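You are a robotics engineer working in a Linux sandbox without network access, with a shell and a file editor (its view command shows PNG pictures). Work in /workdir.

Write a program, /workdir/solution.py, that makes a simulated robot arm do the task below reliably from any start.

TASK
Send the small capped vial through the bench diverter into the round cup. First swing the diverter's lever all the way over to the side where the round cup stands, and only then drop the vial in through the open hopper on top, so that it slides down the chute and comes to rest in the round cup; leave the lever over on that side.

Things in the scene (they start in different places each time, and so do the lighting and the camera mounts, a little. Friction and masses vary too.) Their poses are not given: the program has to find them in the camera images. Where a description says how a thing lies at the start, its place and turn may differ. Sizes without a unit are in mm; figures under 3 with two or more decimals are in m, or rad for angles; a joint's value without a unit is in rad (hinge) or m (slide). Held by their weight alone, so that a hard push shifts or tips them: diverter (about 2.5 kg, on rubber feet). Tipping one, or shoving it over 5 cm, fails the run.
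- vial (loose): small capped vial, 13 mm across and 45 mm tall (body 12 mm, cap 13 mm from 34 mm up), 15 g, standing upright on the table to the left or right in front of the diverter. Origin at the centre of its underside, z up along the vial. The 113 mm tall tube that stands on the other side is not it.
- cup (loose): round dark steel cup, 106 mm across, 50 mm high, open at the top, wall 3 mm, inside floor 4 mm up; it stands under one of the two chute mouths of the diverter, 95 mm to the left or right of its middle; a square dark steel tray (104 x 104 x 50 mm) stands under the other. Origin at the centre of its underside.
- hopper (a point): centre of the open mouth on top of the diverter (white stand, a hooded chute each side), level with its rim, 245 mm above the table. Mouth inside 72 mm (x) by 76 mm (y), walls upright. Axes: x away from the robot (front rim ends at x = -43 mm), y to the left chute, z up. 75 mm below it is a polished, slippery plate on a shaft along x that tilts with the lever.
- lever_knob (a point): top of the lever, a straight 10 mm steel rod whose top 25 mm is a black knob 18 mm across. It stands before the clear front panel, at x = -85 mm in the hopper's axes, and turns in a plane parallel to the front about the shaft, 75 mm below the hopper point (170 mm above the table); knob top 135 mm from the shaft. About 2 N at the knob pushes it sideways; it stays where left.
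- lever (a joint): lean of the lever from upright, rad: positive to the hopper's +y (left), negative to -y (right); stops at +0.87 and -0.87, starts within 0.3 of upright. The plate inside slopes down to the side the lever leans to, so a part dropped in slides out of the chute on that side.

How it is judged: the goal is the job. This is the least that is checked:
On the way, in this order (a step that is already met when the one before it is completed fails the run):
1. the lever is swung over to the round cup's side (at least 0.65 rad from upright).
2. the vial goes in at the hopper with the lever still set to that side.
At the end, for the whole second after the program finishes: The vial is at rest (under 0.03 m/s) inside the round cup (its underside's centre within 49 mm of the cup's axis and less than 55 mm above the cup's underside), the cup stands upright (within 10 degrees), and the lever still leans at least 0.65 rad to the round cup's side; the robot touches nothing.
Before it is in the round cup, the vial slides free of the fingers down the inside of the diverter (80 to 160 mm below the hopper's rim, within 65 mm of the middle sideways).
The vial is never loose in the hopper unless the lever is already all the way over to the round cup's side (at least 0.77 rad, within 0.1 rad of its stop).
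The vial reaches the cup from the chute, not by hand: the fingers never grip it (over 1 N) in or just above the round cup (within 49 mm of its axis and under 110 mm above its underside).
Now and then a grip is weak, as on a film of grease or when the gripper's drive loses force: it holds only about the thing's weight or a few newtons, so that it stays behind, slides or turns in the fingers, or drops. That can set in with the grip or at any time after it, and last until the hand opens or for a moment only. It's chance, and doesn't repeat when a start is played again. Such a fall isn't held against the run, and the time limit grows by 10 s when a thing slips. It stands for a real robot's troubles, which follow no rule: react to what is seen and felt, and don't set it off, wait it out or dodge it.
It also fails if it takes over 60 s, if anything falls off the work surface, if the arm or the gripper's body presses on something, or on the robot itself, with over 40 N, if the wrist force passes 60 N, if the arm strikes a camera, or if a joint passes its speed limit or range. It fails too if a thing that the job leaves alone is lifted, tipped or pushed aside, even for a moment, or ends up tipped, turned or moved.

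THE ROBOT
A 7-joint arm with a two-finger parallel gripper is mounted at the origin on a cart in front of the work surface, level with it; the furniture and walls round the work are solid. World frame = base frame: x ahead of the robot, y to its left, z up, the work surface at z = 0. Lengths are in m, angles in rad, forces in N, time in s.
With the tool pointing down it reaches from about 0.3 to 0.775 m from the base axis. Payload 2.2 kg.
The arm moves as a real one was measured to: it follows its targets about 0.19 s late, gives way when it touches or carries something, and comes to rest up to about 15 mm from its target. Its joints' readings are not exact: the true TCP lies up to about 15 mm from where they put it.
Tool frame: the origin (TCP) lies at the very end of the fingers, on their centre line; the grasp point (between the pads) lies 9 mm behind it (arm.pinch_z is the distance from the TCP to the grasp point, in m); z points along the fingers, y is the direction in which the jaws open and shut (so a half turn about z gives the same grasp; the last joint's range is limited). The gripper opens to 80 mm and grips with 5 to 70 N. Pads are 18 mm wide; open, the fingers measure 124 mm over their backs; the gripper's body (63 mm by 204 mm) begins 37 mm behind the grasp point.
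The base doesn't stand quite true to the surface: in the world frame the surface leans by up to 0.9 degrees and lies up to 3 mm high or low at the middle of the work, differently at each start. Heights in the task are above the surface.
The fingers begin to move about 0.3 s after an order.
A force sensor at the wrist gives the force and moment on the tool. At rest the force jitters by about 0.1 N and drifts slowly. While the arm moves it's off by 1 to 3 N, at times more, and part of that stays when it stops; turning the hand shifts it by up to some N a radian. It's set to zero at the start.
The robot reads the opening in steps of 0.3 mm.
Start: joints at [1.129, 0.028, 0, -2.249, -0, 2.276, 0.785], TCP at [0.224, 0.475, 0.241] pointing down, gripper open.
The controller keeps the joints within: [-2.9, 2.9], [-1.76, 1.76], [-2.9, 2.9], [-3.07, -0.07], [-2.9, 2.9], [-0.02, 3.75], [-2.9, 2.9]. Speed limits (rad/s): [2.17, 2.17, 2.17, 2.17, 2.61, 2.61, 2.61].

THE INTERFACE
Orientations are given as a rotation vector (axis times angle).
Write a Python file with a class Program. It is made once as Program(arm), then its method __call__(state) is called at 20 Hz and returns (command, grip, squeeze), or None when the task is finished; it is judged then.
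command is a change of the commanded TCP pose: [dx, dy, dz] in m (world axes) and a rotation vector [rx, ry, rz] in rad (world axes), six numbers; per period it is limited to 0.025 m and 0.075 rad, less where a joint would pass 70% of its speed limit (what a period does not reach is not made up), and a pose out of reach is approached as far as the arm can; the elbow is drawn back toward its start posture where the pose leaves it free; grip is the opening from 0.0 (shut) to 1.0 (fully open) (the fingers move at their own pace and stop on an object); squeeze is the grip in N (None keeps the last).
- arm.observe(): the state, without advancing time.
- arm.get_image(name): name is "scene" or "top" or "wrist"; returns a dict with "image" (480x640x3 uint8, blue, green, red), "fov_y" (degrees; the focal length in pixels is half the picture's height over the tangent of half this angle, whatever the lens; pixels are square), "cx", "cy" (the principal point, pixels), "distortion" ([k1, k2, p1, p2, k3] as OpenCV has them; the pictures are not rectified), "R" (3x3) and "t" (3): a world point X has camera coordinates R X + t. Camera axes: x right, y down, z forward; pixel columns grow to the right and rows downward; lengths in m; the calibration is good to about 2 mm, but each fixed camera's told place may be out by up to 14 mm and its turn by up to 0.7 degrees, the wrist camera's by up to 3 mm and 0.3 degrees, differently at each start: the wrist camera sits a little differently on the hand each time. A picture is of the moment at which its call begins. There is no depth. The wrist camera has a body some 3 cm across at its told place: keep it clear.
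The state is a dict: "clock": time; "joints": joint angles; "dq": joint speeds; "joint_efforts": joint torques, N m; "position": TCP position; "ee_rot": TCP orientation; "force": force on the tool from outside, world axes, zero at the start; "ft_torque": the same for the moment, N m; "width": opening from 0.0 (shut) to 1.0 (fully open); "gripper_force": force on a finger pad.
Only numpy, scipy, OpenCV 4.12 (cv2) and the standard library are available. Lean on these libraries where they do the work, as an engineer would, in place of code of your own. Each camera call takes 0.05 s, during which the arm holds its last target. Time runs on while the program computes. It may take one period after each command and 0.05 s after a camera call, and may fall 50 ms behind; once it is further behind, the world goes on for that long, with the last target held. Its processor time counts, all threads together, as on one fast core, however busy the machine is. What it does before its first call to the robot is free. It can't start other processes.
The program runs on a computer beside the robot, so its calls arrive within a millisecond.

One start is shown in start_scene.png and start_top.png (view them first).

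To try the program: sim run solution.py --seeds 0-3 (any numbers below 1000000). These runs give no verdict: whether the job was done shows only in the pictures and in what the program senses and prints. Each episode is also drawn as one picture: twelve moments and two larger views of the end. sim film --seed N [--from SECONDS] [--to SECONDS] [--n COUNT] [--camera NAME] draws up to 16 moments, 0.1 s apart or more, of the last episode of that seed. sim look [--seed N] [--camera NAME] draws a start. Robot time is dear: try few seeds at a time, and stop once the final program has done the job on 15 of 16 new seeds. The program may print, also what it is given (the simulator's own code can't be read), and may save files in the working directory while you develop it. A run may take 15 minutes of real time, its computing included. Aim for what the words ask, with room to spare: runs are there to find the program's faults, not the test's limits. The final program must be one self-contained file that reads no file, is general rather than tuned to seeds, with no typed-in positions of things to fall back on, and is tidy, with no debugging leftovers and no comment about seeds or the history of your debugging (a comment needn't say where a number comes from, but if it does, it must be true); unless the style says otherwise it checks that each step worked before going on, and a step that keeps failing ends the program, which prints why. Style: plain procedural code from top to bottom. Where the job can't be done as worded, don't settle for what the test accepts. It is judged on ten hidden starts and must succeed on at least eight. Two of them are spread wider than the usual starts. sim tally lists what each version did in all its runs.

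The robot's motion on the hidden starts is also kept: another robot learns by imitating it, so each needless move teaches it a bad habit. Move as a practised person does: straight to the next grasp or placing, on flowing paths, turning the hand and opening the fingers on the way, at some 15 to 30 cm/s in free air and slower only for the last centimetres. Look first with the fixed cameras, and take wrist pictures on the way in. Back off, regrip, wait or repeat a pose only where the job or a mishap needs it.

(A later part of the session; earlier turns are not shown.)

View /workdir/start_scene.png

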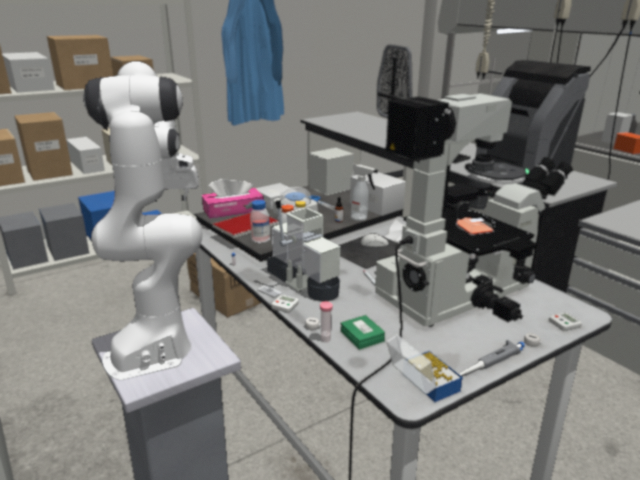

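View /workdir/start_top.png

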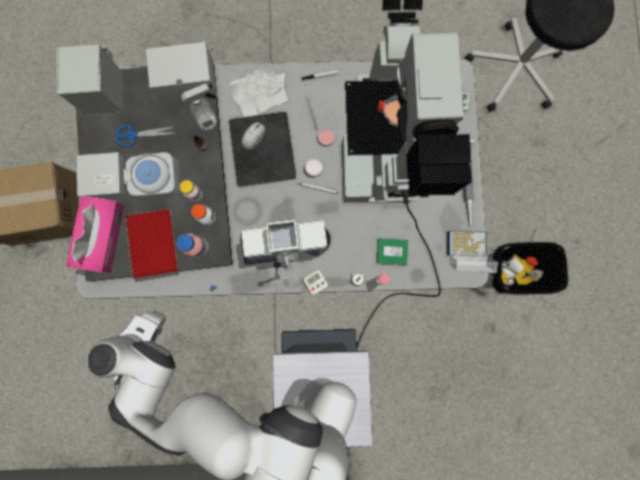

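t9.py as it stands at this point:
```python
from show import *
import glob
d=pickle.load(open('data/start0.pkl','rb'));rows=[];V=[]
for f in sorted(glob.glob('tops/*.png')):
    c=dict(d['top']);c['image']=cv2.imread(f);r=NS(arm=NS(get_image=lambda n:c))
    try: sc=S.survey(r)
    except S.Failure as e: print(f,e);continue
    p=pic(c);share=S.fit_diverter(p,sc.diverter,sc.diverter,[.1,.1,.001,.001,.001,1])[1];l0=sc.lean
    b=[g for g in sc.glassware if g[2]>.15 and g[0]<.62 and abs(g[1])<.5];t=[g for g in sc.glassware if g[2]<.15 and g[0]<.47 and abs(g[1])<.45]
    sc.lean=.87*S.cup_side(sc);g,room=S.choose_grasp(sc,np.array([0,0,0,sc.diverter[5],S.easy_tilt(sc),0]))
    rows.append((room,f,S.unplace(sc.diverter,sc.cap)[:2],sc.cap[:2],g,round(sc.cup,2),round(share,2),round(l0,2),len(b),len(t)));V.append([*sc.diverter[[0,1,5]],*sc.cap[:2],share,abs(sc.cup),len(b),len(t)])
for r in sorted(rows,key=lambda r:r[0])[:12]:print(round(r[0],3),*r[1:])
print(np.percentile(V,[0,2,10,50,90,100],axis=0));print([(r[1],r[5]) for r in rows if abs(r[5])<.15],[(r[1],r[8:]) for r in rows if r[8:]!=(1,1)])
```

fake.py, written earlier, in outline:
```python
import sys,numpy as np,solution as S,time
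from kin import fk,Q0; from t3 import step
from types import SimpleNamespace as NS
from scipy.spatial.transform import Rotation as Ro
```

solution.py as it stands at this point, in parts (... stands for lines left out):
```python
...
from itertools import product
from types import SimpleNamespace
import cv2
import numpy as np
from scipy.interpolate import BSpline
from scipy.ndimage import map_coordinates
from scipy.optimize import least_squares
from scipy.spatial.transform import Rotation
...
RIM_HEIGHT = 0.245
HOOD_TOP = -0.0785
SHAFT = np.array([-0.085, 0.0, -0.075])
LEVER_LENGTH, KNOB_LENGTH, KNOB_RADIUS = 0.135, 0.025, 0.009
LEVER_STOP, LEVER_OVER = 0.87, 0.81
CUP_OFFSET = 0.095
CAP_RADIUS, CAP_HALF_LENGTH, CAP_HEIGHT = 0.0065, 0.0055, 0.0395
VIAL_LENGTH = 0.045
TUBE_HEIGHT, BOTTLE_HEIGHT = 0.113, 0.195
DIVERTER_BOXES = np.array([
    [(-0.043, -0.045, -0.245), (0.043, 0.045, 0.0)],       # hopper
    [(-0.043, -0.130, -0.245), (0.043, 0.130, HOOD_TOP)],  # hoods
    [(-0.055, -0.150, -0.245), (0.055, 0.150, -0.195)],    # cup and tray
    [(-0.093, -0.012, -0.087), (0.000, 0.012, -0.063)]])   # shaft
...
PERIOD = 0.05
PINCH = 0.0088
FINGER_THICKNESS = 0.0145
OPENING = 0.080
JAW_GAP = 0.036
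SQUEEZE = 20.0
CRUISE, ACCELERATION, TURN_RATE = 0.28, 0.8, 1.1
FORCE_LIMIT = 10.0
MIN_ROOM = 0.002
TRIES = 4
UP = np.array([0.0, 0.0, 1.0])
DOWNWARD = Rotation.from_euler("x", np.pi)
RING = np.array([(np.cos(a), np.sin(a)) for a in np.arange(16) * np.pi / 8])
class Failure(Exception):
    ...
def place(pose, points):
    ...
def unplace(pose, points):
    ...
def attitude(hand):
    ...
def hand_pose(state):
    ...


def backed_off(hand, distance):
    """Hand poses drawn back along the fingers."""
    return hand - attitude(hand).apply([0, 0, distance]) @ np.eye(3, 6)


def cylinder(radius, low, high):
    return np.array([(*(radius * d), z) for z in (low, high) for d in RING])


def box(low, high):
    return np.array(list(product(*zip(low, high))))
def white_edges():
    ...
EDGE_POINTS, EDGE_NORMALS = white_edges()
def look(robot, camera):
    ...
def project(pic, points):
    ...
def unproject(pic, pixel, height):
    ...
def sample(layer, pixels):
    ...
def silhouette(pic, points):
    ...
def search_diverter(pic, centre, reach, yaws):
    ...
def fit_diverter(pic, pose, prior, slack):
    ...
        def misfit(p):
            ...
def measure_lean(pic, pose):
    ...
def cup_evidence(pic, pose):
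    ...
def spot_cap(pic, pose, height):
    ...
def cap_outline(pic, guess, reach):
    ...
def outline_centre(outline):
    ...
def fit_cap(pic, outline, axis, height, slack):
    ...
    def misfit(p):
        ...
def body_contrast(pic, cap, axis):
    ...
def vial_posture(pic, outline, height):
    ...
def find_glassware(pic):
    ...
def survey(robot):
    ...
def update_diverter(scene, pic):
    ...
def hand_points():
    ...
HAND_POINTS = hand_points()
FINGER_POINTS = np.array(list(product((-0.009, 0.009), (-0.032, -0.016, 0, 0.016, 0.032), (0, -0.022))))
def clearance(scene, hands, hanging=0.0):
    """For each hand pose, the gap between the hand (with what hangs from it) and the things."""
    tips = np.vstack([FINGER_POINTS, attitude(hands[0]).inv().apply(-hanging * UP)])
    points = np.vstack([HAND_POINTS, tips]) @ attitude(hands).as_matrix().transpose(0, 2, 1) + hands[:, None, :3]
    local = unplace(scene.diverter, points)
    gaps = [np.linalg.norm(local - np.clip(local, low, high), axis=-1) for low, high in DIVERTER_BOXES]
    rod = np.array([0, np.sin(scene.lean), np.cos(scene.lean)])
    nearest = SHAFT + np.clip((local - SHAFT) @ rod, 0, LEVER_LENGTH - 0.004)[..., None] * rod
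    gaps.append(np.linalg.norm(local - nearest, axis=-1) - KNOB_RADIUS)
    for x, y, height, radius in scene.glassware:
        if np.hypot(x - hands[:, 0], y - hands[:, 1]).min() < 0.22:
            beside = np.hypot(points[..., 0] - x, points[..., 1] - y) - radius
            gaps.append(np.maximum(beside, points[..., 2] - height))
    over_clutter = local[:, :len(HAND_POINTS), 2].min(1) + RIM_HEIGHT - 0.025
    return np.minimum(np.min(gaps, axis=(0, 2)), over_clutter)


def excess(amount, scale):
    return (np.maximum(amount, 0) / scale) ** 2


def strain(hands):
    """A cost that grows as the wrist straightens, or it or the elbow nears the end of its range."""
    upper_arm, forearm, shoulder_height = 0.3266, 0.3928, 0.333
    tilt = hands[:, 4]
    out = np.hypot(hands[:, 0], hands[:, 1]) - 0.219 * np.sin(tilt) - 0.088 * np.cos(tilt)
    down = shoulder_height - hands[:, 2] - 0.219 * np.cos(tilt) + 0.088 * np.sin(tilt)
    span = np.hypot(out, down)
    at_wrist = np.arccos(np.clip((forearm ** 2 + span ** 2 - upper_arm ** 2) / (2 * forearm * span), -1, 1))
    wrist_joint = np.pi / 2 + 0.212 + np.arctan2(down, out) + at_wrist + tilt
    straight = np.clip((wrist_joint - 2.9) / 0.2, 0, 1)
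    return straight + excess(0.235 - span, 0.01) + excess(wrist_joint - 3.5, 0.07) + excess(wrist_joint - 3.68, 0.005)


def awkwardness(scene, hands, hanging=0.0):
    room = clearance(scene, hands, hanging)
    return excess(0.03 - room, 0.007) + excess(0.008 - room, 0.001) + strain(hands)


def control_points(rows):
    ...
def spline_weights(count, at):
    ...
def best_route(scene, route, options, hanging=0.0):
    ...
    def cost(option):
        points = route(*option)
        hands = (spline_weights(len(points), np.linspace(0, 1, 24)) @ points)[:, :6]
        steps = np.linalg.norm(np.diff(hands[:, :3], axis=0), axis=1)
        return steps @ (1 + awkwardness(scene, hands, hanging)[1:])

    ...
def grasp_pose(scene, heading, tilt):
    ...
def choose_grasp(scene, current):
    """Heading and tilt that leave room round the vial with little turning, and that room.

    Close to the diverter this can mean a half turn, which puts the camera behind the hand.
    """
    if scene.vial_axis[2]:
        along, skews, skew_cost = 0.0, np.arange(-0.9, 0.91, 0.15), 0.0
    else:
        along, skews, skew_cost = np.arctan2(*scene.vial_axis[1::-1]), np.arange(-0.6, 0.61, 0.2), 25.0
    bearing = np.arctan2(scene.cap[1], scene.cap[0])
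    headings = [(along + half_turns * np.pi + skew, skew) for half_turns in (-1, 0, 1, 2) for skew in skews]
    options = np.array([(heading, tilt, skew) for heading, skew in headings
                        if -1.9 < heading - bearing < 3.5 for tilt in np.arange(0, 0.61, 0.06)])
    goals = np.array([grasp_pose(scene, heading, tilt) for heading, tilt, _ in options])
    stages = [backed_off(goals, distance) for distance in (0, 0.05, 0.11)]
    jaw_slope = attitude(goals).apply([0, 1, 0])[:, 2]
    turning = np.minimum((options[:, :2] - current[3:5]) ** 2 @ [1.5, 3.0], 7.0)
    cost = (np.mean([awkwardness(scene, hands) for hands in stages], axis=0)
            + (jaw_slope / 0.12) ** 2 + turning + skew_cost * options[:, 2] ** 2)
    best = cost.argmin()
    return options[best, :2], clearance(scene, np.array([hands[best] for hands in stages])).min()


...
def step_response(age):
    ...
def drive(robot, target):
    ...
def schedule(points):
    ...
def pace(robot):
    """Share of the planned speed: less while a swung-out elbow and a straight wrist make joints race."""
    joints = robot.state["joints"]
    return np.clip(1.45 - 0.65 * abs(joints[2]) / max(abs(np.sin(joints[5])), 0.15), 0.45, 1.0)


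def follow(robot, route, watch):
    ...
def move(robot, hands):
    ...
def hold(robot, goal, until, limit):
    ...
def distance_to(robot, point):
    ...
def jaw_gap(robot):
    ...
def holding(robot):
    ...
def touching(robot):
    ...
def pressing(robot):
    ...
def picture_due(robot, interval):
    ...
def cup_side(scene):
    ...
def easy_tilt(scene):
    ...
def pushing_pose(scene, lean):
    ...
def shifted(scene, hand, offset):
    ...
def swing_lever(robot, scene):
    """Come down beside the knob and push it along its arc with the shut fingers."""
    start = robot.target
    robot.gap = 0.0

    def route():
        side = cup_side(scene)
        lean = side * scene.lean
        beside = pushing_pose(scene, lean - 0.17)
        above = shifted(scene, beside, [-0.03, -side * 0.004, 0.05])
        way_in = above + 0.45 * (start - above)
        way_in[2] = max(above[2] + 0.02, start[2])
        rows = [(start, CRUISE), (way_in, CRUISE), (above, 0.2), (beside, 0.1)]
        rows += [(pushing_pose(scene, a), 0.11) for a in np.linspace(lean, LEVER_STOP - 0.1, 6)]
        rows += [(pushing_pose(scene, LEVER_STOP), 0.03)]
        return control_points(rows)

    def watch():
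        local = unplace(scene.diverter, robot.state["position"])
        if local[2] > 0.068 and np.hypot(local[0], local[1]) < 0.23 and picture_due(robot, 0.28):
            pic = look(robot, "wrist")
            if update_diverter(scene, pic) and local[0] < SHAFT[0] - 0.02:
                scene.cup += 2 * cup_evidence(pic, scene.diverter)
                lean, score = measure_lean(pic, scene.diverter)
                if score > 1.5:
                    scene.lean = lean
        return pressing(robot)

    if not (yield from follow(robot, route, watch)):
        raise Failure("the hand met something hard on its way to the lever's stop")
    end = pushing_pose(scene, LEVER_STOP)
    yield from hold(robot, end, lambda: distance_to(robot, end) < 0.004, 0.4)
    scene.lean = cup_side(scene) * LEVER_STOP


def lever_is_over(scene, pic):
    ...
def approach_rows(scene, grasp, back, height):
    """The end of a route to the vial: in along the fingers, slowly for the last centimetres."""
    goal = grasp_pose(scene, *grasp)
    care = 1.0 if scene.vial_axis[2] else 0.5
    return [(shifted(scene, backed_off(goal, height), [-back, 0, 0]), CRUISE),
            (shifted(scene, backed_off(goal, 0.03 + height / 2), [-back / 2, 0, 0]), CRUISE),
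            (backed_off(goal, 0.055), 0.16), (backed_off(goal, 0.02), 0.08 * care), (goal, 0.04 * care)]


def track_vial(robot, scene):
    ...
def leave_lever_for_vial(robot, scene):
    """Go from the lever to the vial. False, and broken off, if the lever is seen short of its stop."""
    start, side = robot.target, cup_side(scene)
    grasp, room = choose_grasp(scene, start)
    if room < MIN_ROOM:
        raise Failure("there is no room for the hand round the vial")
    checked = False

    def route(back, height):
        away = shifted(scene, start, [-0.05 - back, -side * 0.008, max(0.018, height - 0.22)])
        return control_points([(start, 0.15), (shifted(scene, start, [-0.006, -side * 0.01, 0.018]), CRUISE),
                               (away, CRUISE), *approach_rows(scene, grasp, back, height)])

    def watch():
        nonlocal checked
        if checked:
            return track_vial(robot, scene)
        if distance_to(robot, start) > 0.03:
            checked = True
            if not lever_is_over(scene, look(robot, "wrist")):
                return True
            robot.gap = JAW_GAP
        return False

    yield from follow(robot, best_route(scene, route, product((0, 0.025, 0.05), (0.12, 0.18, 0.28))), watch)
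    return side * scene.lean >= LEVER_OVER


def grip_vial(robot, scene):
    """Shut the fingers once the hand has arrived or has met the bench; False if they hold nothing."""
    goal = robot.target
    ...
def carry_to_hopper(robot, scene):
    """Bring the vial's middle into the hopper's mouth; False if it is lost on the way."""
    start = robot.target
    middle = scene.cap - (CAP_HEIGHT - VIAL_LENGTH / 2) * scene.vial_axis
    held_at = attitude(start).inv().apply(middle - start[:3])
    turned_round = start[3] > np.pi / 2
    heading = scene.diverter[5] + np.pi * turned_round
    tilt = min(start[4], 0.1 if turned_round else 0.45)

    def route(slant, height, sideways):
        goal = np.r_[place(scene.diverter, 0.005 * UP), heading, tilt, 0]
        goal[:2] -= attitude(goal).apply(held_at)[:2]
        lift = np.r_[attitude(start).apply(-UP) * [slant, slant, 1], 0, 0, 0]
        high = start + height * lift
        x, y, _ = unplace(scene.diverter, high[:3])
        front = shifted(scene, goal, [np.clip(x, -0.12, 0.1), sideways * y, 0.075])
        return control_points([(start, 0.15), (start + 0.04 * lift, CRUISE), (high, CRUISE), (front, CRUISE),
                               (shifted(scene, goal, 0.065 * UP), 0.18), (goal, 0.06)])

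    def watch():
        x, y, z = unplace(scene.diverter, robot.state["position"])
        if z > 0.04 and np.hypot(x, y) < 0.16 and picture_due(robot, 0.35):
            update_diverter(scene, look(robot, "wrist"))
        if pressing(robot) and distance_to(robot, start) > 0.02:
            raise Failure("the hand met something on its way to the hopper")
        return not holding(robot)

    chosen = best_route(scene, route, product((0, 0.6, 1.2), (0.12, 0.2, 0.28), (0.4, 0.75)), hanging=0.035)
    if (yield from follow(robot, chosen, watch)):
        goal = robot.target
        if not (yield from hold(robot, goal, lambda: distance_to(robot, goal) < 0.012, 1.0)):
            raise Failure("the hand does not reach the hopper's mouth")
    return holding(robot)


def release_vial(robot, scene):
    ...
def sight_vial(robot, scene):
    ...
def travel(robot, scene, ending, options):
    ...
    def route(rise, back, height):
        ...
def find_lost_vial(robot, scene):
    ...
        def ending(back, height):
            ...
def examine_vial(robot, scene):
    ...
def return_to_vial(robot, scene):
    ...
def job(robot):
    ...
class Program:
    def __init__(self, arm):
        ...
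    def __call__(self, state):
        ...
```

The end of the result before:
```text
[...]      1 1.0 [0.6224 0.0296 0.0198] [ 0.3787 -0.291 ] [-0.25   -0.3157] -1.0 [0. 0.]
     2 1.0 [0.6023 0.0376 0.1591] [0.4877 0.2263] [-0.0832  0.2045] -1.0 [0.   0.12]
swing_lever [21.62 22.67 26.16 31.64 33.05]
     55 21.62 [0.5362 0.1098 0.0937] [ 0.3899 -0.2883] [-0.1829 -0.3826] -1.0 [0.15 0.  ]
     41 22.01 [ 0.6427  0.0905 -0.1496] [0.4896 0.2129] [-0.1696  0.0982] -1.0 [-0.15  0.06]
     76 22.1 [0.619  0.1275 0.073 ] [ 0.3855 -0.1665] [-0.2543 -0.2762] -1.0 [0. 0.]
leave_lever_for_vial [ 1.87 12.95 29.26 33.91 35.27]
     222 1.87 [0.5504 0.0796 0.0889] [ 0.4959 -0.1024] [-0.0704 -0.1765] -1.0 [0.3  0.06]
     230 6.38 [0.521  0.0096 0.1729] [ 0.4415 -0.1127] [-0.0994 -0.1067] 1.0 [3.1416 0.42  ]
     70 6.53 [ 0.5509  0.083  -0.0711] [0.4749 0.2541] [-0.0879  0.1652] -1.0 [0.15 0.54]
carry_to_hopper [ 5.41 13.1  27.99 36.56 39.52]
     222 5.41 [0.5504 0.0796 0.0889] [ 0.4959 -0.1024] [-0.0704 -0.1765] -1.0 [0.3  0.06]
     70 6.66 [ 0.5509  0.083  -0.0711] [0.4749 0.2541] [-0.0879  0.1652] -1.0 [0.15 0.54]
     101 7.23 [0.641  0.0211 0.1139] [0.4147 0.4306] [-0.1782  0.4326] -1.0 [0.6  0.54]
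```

```bash
cd /workdir; python3 - <<'E'
s=open('solution.py').read()
def rep(a,b,new):
    global s
    i=s.index(a);j=s.index(b,i) if b else len(s);s=s[:i]+new+s[j:]
def sub(a,b):
    global s
    assert a in s,a; s=s.replace(a,b)
sub("0.0, np.arange(-0.9, 0.91, 0.15), 0.0","0.0, np.arange(-1.5, 1.51, 0.15), 0.0")
sub('''    gaps = [np.linalg.norm(local - np.clip(local, low, high), axis=-1) for low, high in DIVERTER_BOXES]
''','''    gaps = []
    for low, high in DIVERTER_BOXES:
        beyond = np.maximum(low - local, local - high)
        gaps.append(np.linalg.norm(np.maximum(beyond, 0), axis=-1) + np.minimum(beyond.max(-1), 0))
''')
sub('''    care = 1.0 if scene.vial_axis[2] else 0.5
    return [(shifted(scene, backed_off(goal, height), [-back, 0, 0]), CRUISE),
            (shifted(scene, backed_off(goal, 0.03 + height / 2), [-back / 2, 0, 0]), CRUISE),
''','''    care = 1.0 if scene.vial_axis[2] else 0.5
    high = shifted(scene, backed_off(goal, height), [-back, 0, 0])
    if turned_round(goal):
        high[4] = 0.0  # a big turn is made upright, where the wrist is well bent
    return [(high, CRUISE), (shifted(scene, backed_off(goal, 0.03 + height / 2), [-back / 2, 0, 0]), CRUISE),
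''')
sub('''    turned_round = start[3] > np.pi / 2
    heading = scene.diverter[5] + np.pi * turned_round
    tilt = min(start[4], 0.1 if turned_round else 0.45)
''','''    heading = scene.diverter[5] + np.pi * turned_round(start)
    tilt = min(start[4], 0.1 if turned_round(start) else 0.45)
''')
sub('''def cylinder(''','''def turned_round(hand):
    return hand[3] > np.pi / 2


def cylinder(''')
sub('''        return steps @ (1 + awkwardness(scene, hands, hanging)[1:])
''','''        twisting = abs(np.diff(hands[:, 3])) @ np.clip(arm_posture(hands)[1][1:] - 2.5, 0, 1)
        return steps @ (1 + awkwardness(scene, hands, hanging)[1:]) + twisting
''')
rep("def strain","def awkward",'''def arm_posture(hands):
    """Distance from shoulder to wrist, and the sixth joint's angle, for the arm kept in one plane."""
    upper_arm, forearm, shoulder_height = 0.3266, 0.3928, 0.333
    tilt = hands[:, 4]
    out = np.hypot(hands[:, 0], hands[:, 1]) - 0.219 * np.sin(tilt) - 0.088 * np.cos(tilt)
    down = shoulder_height - hands[:, 2] - 0.219 * np.cos(tilt) + 0.088 * np.sin(tilt)
    span = np.hypot(out, down)
    at_wrist = np.arccos(np.clip((forearm ** 2 + span ** 2 - upper_arm ** 2) / (2 * forearm * span), -1, 1))
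    return span, np.pi / 2 + 0.212 + np.arctan2(down, out) + at_wrist + tilt


def strain(hands):
    """A cost that grows as the wrist straightens, or it or the elbow nears the end of its range."""
    span, wrist = arm_posture(hands)
    straight = np.clip((wrist - 2.9) / 0.2, 0, 1)
    return straight + excess(0.235 - span, 0.01) + excess(wrist - 3.5, 0.07) + excess(wrist - 3.68, 0.005)


''')
sub('''    end = pushing_pose(scene, LEVER_STOP)
    yield from hold(robot, end, lambda: distance_to(robot, end) < 0.004, 0.4)
''','')
sub('''    yield from follow(robot, best_route(scene, route, product((0, 0.025, 0.05), (0.12, 0.18, 0.28))), watch)
''','''    chosen = best_route(scene, route, product((0, 0.025, 0.05), (0.12, 0.18, 0.3)))
    yield from hold(robot, start, lambda: distance_to(robot, start) < 0.004, 0.4)
    yield from follow(robot, chosen, watch)
''')
open('solution.py','w').write(s)
E
export OMP_NUM_THREADS=1 OPENBLAS_NUM_THREADS=1; time python3 t9.py | head -8; python3 fake.py 300;  python3 -c "
import fake;fake.run(230,True)" | grep -v swing
```

```text
0.007 tops/100.png [-0.084  0.154] [0.533 0.278] [1.942 0.06 ] 0.43 0.84 -0.11 1 1
0.008 tops/212.png [-0.06  -0.168] [ 0.511 -0.153] [-1.642  0.   ] -0.64 0.73 -0.09 1 1
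0.009 tops/192.png [-0.116  0.114] [0.434 0.211] [0.3  0.48] 0.62 0.98 0.29 1 1
0.012 tops/179.png [-0.09   0.106] [0.497 0.229] [2.692 0.24 ] -0.64 0.8 0.1 1 1
0.014 tops/123.png [-0.112  0.146] [0.441 0.274] [0.15 0.12] -0.45 0.99 0.22 1 1
0.016 tops/218.png [-0.096  0.168] [0.461 0.245] [0.15 0.12] -0.53 0.9 0.01 1 1
0.016 tops/124.png [-0.086  0.138] [0.496 0.232] [3.142 0.42 ] 0.74 0.84 0.06 1 1
0.017 tops/213.png [-0.12  0.12] [0.48  0.195] [0.3  0.48] 0.24 0.87 -0.06 1 1
t [ 9.4  9.8 10.8 12.3 14.9]
     107 14.9 [0.5739 0.0011 0.0888] [ 0.4942 -0.1106] [-0.0893 -0.1041] -1.0 [3.1416 0.48  ]
     190 14.4 [ 0.5883 -0.0197  0.0979] [ 0.5092 -0.1417] [-0.0907 -0.1136] 1.0 [3.1416 0.48  ]
     96 14.2 [0.5151 0.0549 0.0646] [ 0.4362 -0.0833] [-0.0877 -0.1328] -1.0 [3.2916 0.36  ]
q4 [-3.01 -2.96 -2.68 -2.57 -2.48]
     39 -3.01 [0.5177 0.025  0.0427] [ 0.4238 -0.147 ] [-0.1012 -0.1679] -1.0 [-0.15  0.42]
     29 -3.01 [0.498  0.0461 0.0077] [ 0.3924 -0.0858] [-0.1066 -0.1311] 1.0 [-0.3  0.3]
     25 -3.01 [ 0.5157 -0.0399 -0.1134] [ 0.3753 -0.1341] [-0.1289 -0.1094] 1.0 [-0.15  0.3 ]
q6 [2.61 2.81 2.92 3.55 4.42]
     190 4.42 [ 0.5883 -0.0197  0.0979] [ 0.5092 -0.1417] [-0.0907 -0.1136] 1.0 [3.1416 0.48  ]
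     107 4.37 [0.5739 0.0011 0.0888] [ 0.4942 -0.1106] [-0.0893 -0.1041] -1.0 [3.1416 0.48  ]
     263 4.29 [ 0.544  -0.0199 -0.1697] [ 0.4186 -0.1239] [-0.106  -0.1237] -1.0 [2.9916 0.36  ]
q7 [0.79 0.86 1.13 2.05 3.13]
     96 3.13 [0.5151 0.0549 0.0646] [ 0.4362 -0.0833] [-0.0877 -0.1328] -1.0 [3.2916 0.36  ]
     94 2.47 [0.5283 0.0941 0.0888] [0.4195 0.1796] [-0.1009  0.0948] 1.0 [3.2916 0.42  ]
     266 2.45 [0.5229 0.0383 0.1651] [0.4202 0.2095] [-0.0731  0.1857] 1.0 [1.7915 0.    ]
dq [ 0.6   0.72  0.84  2.08 10.23]
     297 10.23 [ 0.5019  0.0068 -0.0799] [ 0.3942 -0.0881] [-0.0998 -0.1033] 1.0 [3.1416 0.3   ]
     263 8.19 [ 0.544  -0.0199 -0.1697] [ 0.4186 -0.1239] [-0.106  -0.1237] -1.0 [2.9916 0.36  ]
     230 8.02 [0.521  0.0096 0.1729] [ 0.4415 -0.1127] [-0.0994 -0.1067] 1.0 [3.1416 0.42  ]
done [1. 1. 1. 1. 1.]
     0 1.0 [ 0.5766  0.011  -0.0309] [ 0.3788 -0.1148] [-0.1938 -0.1318] -1.0 [-0.3  0. ]
     1 1.0 [0.6224 0.0296 0.0198] [ 0.3787 -0.291 ] [-0.25   -0.3157] -1.0 [0. 0.]
     2 1.0 [0.6023 0.0376 0.1591] [0.4877 0.2263] [-0.0832  0.2045] -1.0 [0.   0.12]
swing_lever [21.62 22.67 26.16 31.64 33.05]
     55 21.62 [0.5362 0.1098 0.0937] [ 0.3899 -0.2883] [-0.1829 -0.3826] -1.0 [0.15 0.  ]
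     41 22.01 [ 0.6427  0.0905 -0.1496] [0.4896 0.2129] [-0.1696  0.0982] -1.0 [-0.15  0.06]
     76 22.1 [0.619  0.1275 0.073 ] [ 0.3855 -0.1665] [-0.2543 -0.2762] -1.0 [0. 0.]
leave_lever_for_vial [ 6.33 13.51 29.65 36.6  37.98]
     230 6.33 [0.521  0.0096 0.1729] [ 0.4415 -0.1127] [-0.0994 -0.1067] 1.0 [3.1416 0.42  ]
     161 8.28 [ 0.5121  0.0635 -0.0229] [0.427  0.2229] [-0.0887  0.1574] 1.0 [1.9415 0.    ]
     29 8.65 [0.498  0.0461 0.0077] [ 0.3924 -0.0858] [-0.1066 -0.1311] 1.0 [-0.3  0.3]
carry_to_hopper [ 7.25 13.77 28.   36.5  39.52]
     101 7.25 [0.641  0.0211 0.1139] [0.4147 0.4306] [-0.1782  0.4326] -1.0 [0.6  0.54]
     230 8.19 [0.521  0.0096 0.1729] [ 0.4415 -0.1127] [-0.0994 -0.1067] 1.0 [3.1416 0.42  ]
     161 8.28 [ 0.5121  0.0635 -0.0229] [0.427  0.2229] [-0.0887  0.1574] 1.0 [1.9415 0.    ]
leave_ [0.424 0.065 0.256 0.173 0.242 0.   ] [ 0.26 -0.39 -0.12 -2.73 -0.08  2.58  0.83]
leave_ [0.424 0.067 0.255 0.173 0.242 0.   ] [ 0.25 -0.44 -0.12 -2.74 -0.09  2.55  0.81]
leave_ [0.42  0.063 0.26  0.173 0.242 0.   ] [ 0.23 -0.56 -0.11 -2.82 -0.1   2.5   0.81]
leave_ [0.402 0.055 0.269 0.173 0.242 0.   ] [ 0.22 -0.66 -0.11 -2.89 -0.1   2.46  0.78]
leave_ [0.374 0.047 0.273 0.185 0.241 0.   ] [ 0.22 -0.71 -0.13 -2.92 -0.13  2.44  0.67]
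leave_ [0.353 0.04  0.272 0.253 0.236 0.   ] [ 0.23 -0.73 -0.17 -2.94 -0.17  2.42  0.52]
leave_ [0.342 0.032 0.267 0.389 0.224 0.   ] [ 0.23 -0.75 -0.21 -2.95 -0.21  2.41  0.36]
leave_ [0.337 0.024 0.262 0.558 0.211 0.   ] [ 0.24 -0.75 -0.25 -2.95 -0.25  2.4   0.19]
leave_ [0.333 0.015 0.258 0.729 0.197 0.   ] [ 0.24 -0.75 -0.28 -2.96 -0.28  2.39  0.03]
leave_ [0.33  0.006 0.253 0.895 0.183 0.   ] [ 0.25 -0.74 -0.32 -2.96 -0.31  2.38 -0.14]
leave_ [ 0.328 -0.002  0.249  1.06   0.17  -0.   ] [ 0.25 -0.73 -0.35 -2.95 -0.34  2.38 -0.31]
leave_ [ 0.327 -0.01   0.245  1.223  0.156 -0.   ] [ 0.26 -0.72 -0.39 -2.95 -0.37  2.37 -0.48]
leave_ [ 0.326 -0.018  0.24   1.388  0.143 -0.   ] [ 0.26 -0.71 -0.42 -2.94 -0.39  2.37 -0.65]
leave_ [ 0.326 -0.026  0.236  1.552  0.13  -0.   ] [ 0.26 -0.69 -0.45 -2.94 -0.41  2.37 -0.83]
leave_ [ 0.326 -0.035  0.231  1.717  0.116 -0.   ] [ 0.26 -0.67 -0.48 -2.93 -0.42  2.37 -1.01]
leave_ [ 0.326 -0.043  0.227  1.882  0.104 -0.   ] [ 0.26 -0.65 -0.51 -2.93 -0.44  2.38 -1.18]
leave_ [ 0.326 -0.051  0.222  2.047  0.093 -0.   ] [ 0.26 -0.63 -0.53 -2.92 -0.45  2.39 -1.36]
leave_ [ 0.326 -0.059  0.217  2.211  0.085 -0.   ] [ 0.26 -0.61 -0.56 -2.91 -0.46  2.41 -1.54]
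leave_ [ 0.327 -0.067  0.211  2.374  0.079 -0.   ] [ 0.25 -0.58 -0.58 -2.91 -0.47  2.43 -1.71]
leave_ [ 0.328 -0.074  0.206  2.532  0.077 -0.   ] [ 0.25 -0.55 -0.6  -2.91 -0.48  2.47 -1.88]
leave_ [ 0.33  -0.082  0.2    2.685  0.079 -0.   ] [ 0.24 -0.52 -0.61 -2.91 -0.49  2.51 -2.03]
leave_ [ 0.332 -0.089  0.193  2.831  0.087 -0.   ] [ 0.22 -0.47 -0.62 -2.92 -0.51  2.59 -2.18]
leave_ [ 0.335 -0.096  0.186  2.969  0.106 -0.   ] [ 0.19 -0.41 -0.62 -2.93 -0.54  2.71 -2.27]
leave_ [ 0.341 -0.102  0.176  3.087  0.144 -0.   ] [ 0.12 -0.31 -0.57 -2.96 -0.59  2.92 -2.24]
leave_ [ 0.349 -0.105  0.165  3.146  0.214 -0.   ] [ 0.02 -0.2  -0.48 -2.96 -0.66  3.09 -2.16]
leave_ [ 0.36  -0.106  0.152  3.153  0.296 -0.   ] [-0.3  -0.08 -0.2  -2.9  -0.93  3.23 -1.92]
leave_ [ 0.371 -0.106  0.14   3.145  0.359 -0.   ] [-0.58  0.04  0.03 -2.68 -1.82  3.25 -1.05]
leave_ [ 0.382 -0.106  0.127  3.141  0.401 -0.   ] [-0.72  0.17  0.25 -2.53 -2.3   3.2  -0.53]
leave_ [ 0.395 -0.107  0.112  3.141  0.42  -0.   ] [-0.73  0.27  0.29 -2.46 -2.34  3.16 -0.48]
leave_ [ 0.411 -0.108  0.093  3.141  0.423 -0.   ] [-0.72  0.31  0.29 -2.44 -2.36  3.14 -0.46]
leave_ [ 0.423 -0.109  0.076  3.142  0.421 -0.   ] [-0.72  0.34  0.29 -2.41 -2.38  3.13 -0.44]
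leave_ [ 0.429 -0.109  0.067  3.142  0.42  -0.   ] [-0.72  0.37  0.29 -2.4  -2.4   3.12 -0.42]
leave_ [ 0.432 -0.11   0.06   3.142  0.42  -0.   ] [-0.71  0.39  0.29 -2.38 -2.42  3.11 -0.41]
leave_ [ 0.434 -0.111  0.054  3.142  0.42  -0.   ] [-0.7   0.41  0.29 -2.37 -2.43  3.1  -0.39]
leave_ [ 0.436 -0.111  0.048  3.142  0.42  -0.   ] [-0.7   0.42  0.29 -2.36 -2.44  3.09 -0.38]
leave_ [ 0.438 -0.112  0.043  3.142  0.42  -0.   ] [-0.69  0.44  0.28 -2.35 -2.46  3.09 -0.36]
leave_ [ 0.44  -0.112  0.039  3.142  0.42  -0.   ] [-0.68  0.45  0.28 -2.34 -2.47  3.09 -0.35]
leave_ [ 0.442 -0.113  0.036  3.142  0.42  -0.   ] [-0.68  0.46  0.27 -2.33 -2.48  3.08 -0.34]
leave_ [ 0.443 -0.113  0.032  3.142  0.42  -0.   ] [-0.67  0.47  0.27 -2.32 -2.49  3.08 -0.33]
grip_v [ 0.444 -0.113  0.03   3.142  0.42  -0.   ] [-0.66  0.47  0.26 -2.32 -2.5   3.08 -0.32]
grip_v [ 0.445 -0.114  0.028  3.142  0.42  -0.   ] [-0.66  0.47  0.26 -2.32 -2.5   3.08 -0.31]
carry_ [ 0.445 -0.114  0.028  3.142  0.42  -0.   ] [-0.65  0.46  0.25 -2.32 -2.51  3.09 -0.3 ]
carry_ [ 0.445 -0.113  0.029  3.142  0.42  -0.   ] [-0.64  0.45  0.24 -2.33 -2.51  3.09 -0.29]
carry_ [ 0.444 -0.113  0.031  3.142  0.42  -0.   ] [-0.63  0.42  0.24 -2.34 -2.52  3.11 -0.28]
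carry_ [ 0.441 -0.113  0.036  3.142  0.42  -0.   ] [-0.62  0.39  0.23 -2.36 -2.52  3.12 -0.27]
carry_ [ 0.436 -0.111  0.045  3.142  0.42  -0.   ] [-0.61  0.34  0.21 -2.39 -2.51  3.15 -0.27]
carry_ [ 0.43  -0.11   0.057  3.142  0.42  -0.   ] [-0.58  0.27  0.18 -2.43 -2.5   3.18 -0.27]
carry_ [ 0.422 -0.108  0.072  3.142  0.42  -0.   ] [-0.53  0.2   0.11 -2.47 -2.47  3.22 -0.3 ]
carry_ [ 0.413 -0.105  0.09   3.142  0.42  -0.   ] [-0.2   0.12 -0.25 -2.53 -2.32  3.29 -0.46]
carry_ [ 0.403 -0.102  0.112  3.144  0.416 -0.   ] [ 0.72  0.11 -1.07 -2.42 -2.72  3.47  0.05]
carry_ [ 0.397 -0.096  0.143  3.157  0.391 -0.   ] [ 0.84  0.07 -1.11 -2.36 -2.94  3.57  0.31]
carry_ [ 0.395 -0.088  0.176  3.179  0.35  -0.   ] [ 0.81  0.04 -1.04 -2.31 -3.05  3.64  0.42]
carry_ [ 0.397 -0.081  0.199  3.198  0.316 -0.   ] [ 0.74  0.03 -0.95 -2.27 -3.09  3.72  0.47]
carry_ [ 0.399 -0.076  0.217  3.214  0.286 -0.   ] [ 0.68  0.03 -0.86 -2.22 -3.1   3.8   0.48]
carry_ [ 0.401 -0.071  0.233  3.23   0.257 -0.   ] [ 0.61  0.03 -0.78 -2.17 -3.1   3.88  0.48]
carry_ [ 0.404 -0.066  0.251  3.246  0.227 -0.   ] [ 0.56  0.05 -0.71 -2.09 -3.09  3.97  0.47]
carry_ [ 0.409 -0.059  0.27   3.263  0.194 -0.   ] [ 0.5   0.1  -0.64 -1.99 -3.06  4.08  0.45]
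carry_ [ 0.419 -0.05   0.291  3.283  0.157 -0.   ] [ 0.44  0.17 -0.58 -1.87 -3.03  4.16  0.44]
carry_ [ 0.435 -0.038  0.31   3.302  0.123 -0.   ] [ 0.39  0.26 -0.51 -1.75 -2.99  4.21  0.45]
carry_ [ 0.458 -0.024  0.32   3.314  0.102 -0.   ] [ 0.35  0.35 -0.45 -1.64 -2.96  4.23  0.46]
carry_ [ 0.486 -0.01   0.318  3.316  0.097 -0.   ] [ 0.31  0.41 -0.4  -1.59 -2.96  4.22  0.47]
carry_ [ 0.51   0.001  0.304  3.315  0.098 -0.   ] [ 0.28  0.44 -0.36 -1.58 -2.96  4.19  0.49]
carry_ [ 0.522  0.007  0.286  3.315  0.1   -0.   ] [ 0.26  0.46 -0.33 -1.58 -2.97  4.17  0.49]
carry_ [ 0.527  0.009  0.269  3.314  0.1   -0.   ] [ 0.24  0.47 -0.3  -1.59 -2.98  4.15  0.5 ]
releas [ 0.527  0.009  0.256  3.314  0.1   -0.   ] [ 0.22  0.47 -0.28 -1.6  -2.99  4.14  0.51]
releas [ 0.527  0.009  0.25   3.314  0.1   -0.   ] [ 0.2   0.46 -0.26 -1.59 -3.    4.15  0.52]
releas [ 0.526  0.009  0.251  3.314  0.1   -0.   ] [ 0.19  0.44 -0.24 -1.56 -3.02  4.19  0.54]
releas [ 0.526  0.009  0.263  3.314  0.1   -0.   ] [ 0.18  0.43 -0.22 -1.53 -3.03  4.24  0.55]
releas [ 0.526  0.009  0.285  3.314  0.1   -0.   ] [ 0.16  0.43 -0.2  -1.52 -3.04  4.25  0.56]

real	0m36.875s
user	0m36.618s
sys	0m0.730s
```

```bash
cd /workdir; python3 - <<'E'
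s=open('solution.py').read()
a='''    joints = robot.state["joints"]
    return np.clip(1.45 - 0.65 * abs(joints[2]) / max(abs(np.sin(joints[5])), 0.15), 0.45, 1.0)
'''
assert a in s
s=s.replace(a,'''    elbow, wrist = robot.state["joints"][2], arm_posture(robot.target[None])[1][0]
    return np.clip(1.6 - 0.8 * abs(elbow) / max(abs(np.sin(wrist)), 0.12), 0.12, 1.0)
''')
open('solution.py','w').write(s)
f=open('fake.py').read().replace("q7=abs","q5=abs(Q[:,4]).max(),q7=abs").replace("q7=-1,","q7=-1,q5=-1,");open('fake.py','w').write(f)
E
export OMP_NUM_THREADS=1 OPENBLAS_NUM_THREADS=1; python3 fake.py 300 | head -24
```

```text
t [ 9.4  9.9 10.8 12.3 16.2]
     297 16.2 [ 0.5019  0.0068 -0.0799] [ 0.3942 -0.0881] [-0.0998 -0.1033] 1.0 [3.1416 0.3   ]
     190 15.2 [ 0.5883 -0.0197  0.0979] [ 0.5092 -0.1417] [-0.0907 -0.1136] 1.0 [3.1416 0.48  ]
     107 15.0 [0.5739 0.0011 0.0888] [ 0.4942 -0.1106] [-0.0893 -0.1041] -1.0 [3.1416 0.48  ]
q4 [-3.02 -2.97 -2.68 -2.57 -2.48]
     39 -3.02 [0.5177 0.025  0.0427] [ 0.4238 -0.147 ] [-0.1012 -0.1679] -1.0 [-0.15  0.42]
     29 -3.01 [0.498  0.0461 0.0077] [ 0.3924 -0.0858] [-0.1066 -0.1311] 1.0 [-0.3  0.3]
     25 -3.01 [ 0.5157 -0.0399 -0.1134] [ 0.3753 -0.1341] [-0.1289 -0.1094] 1.0 [-0.15  0.3 ]
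q6 [2.61 2.81 2.92 3.54 3.63]
     295 3.63 [ 0.5126 -0.0291  0.1846] [ 0.4028 -0.1698] [-0.1338 -0.1182] -1.0 [-0.1499  0.4199]
     39 3.6 [0.5177 0.025  0.0427] [ 0.4238 -0.147 ] [-0.1012 -0.1679] -1.0 [-0.15  0.42]
     167 3.6 [0.5495 0.097  0.1679] [0.4163 0.3492] [-0.0892  0.2709] -1.0 [0.6  0.54]
q7 [0.79 0.86 1.13 2.05 2.94]
     190 2.94 [ 0.5883 -0.0197  0.0979] [ 0.5092 -0.1417] [-0.0907 -0.1136] 1.0 [3.1416 0.48  ]
     230 2.93 [0.521  0.0096 0.1729] [ 0.4415 -0.1127] [-0.0994 -0.1067] 1.0 [3.1416 0.42  ]
     107 2.91 [0.5739 0.0011 0.0888] [ 0.4942 -0.1106] [-0.0893 -0.1041] -1.0 [3.1416 0.48  ]
q5 [0.09 0.14 0.2  0.28 0.81]
     297 0.81 [ 0.5019  0.0068 -0.0799] [ 0.3942 -0.0881] [-0.0998 -0.1033] 1.0 [3.1416 0.3   ]
     190 0.59 [ 0.5883 -0.0197  0.0979] [ 0.5092 -0.1417] [-0.0907 -0.1136] 1.0 [3.1416 0.48  ]
     107 0.58 [0.5739 0.0011 0.0888] [ 0.4942 -0.1106] [-0.0893 -0.1041] -1.0 [3.1416 0.48  ]
dq [ 0.6   0.72  0.84  1.88 10.02]
     190 10.02 [ 0.5883 -0.0197  0.0979] [ 0.5092 -0.1417] [-0.0907 -0.1136] 1.0 [3.1416 0.48  ]
     263 8.98 [ 0.544  -0.0199 -0.1697] [ 0.4186 -0.1239] [-0.106  -0.1237] -1.0 [2.9916 0.36  ]
     297 7.87 [ 0.5019  0.0068 -0.0799] [ 0.3942 -0.0881] [-0.0998 -0.1033] 1.0 [3.1416 0.3   ]
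```

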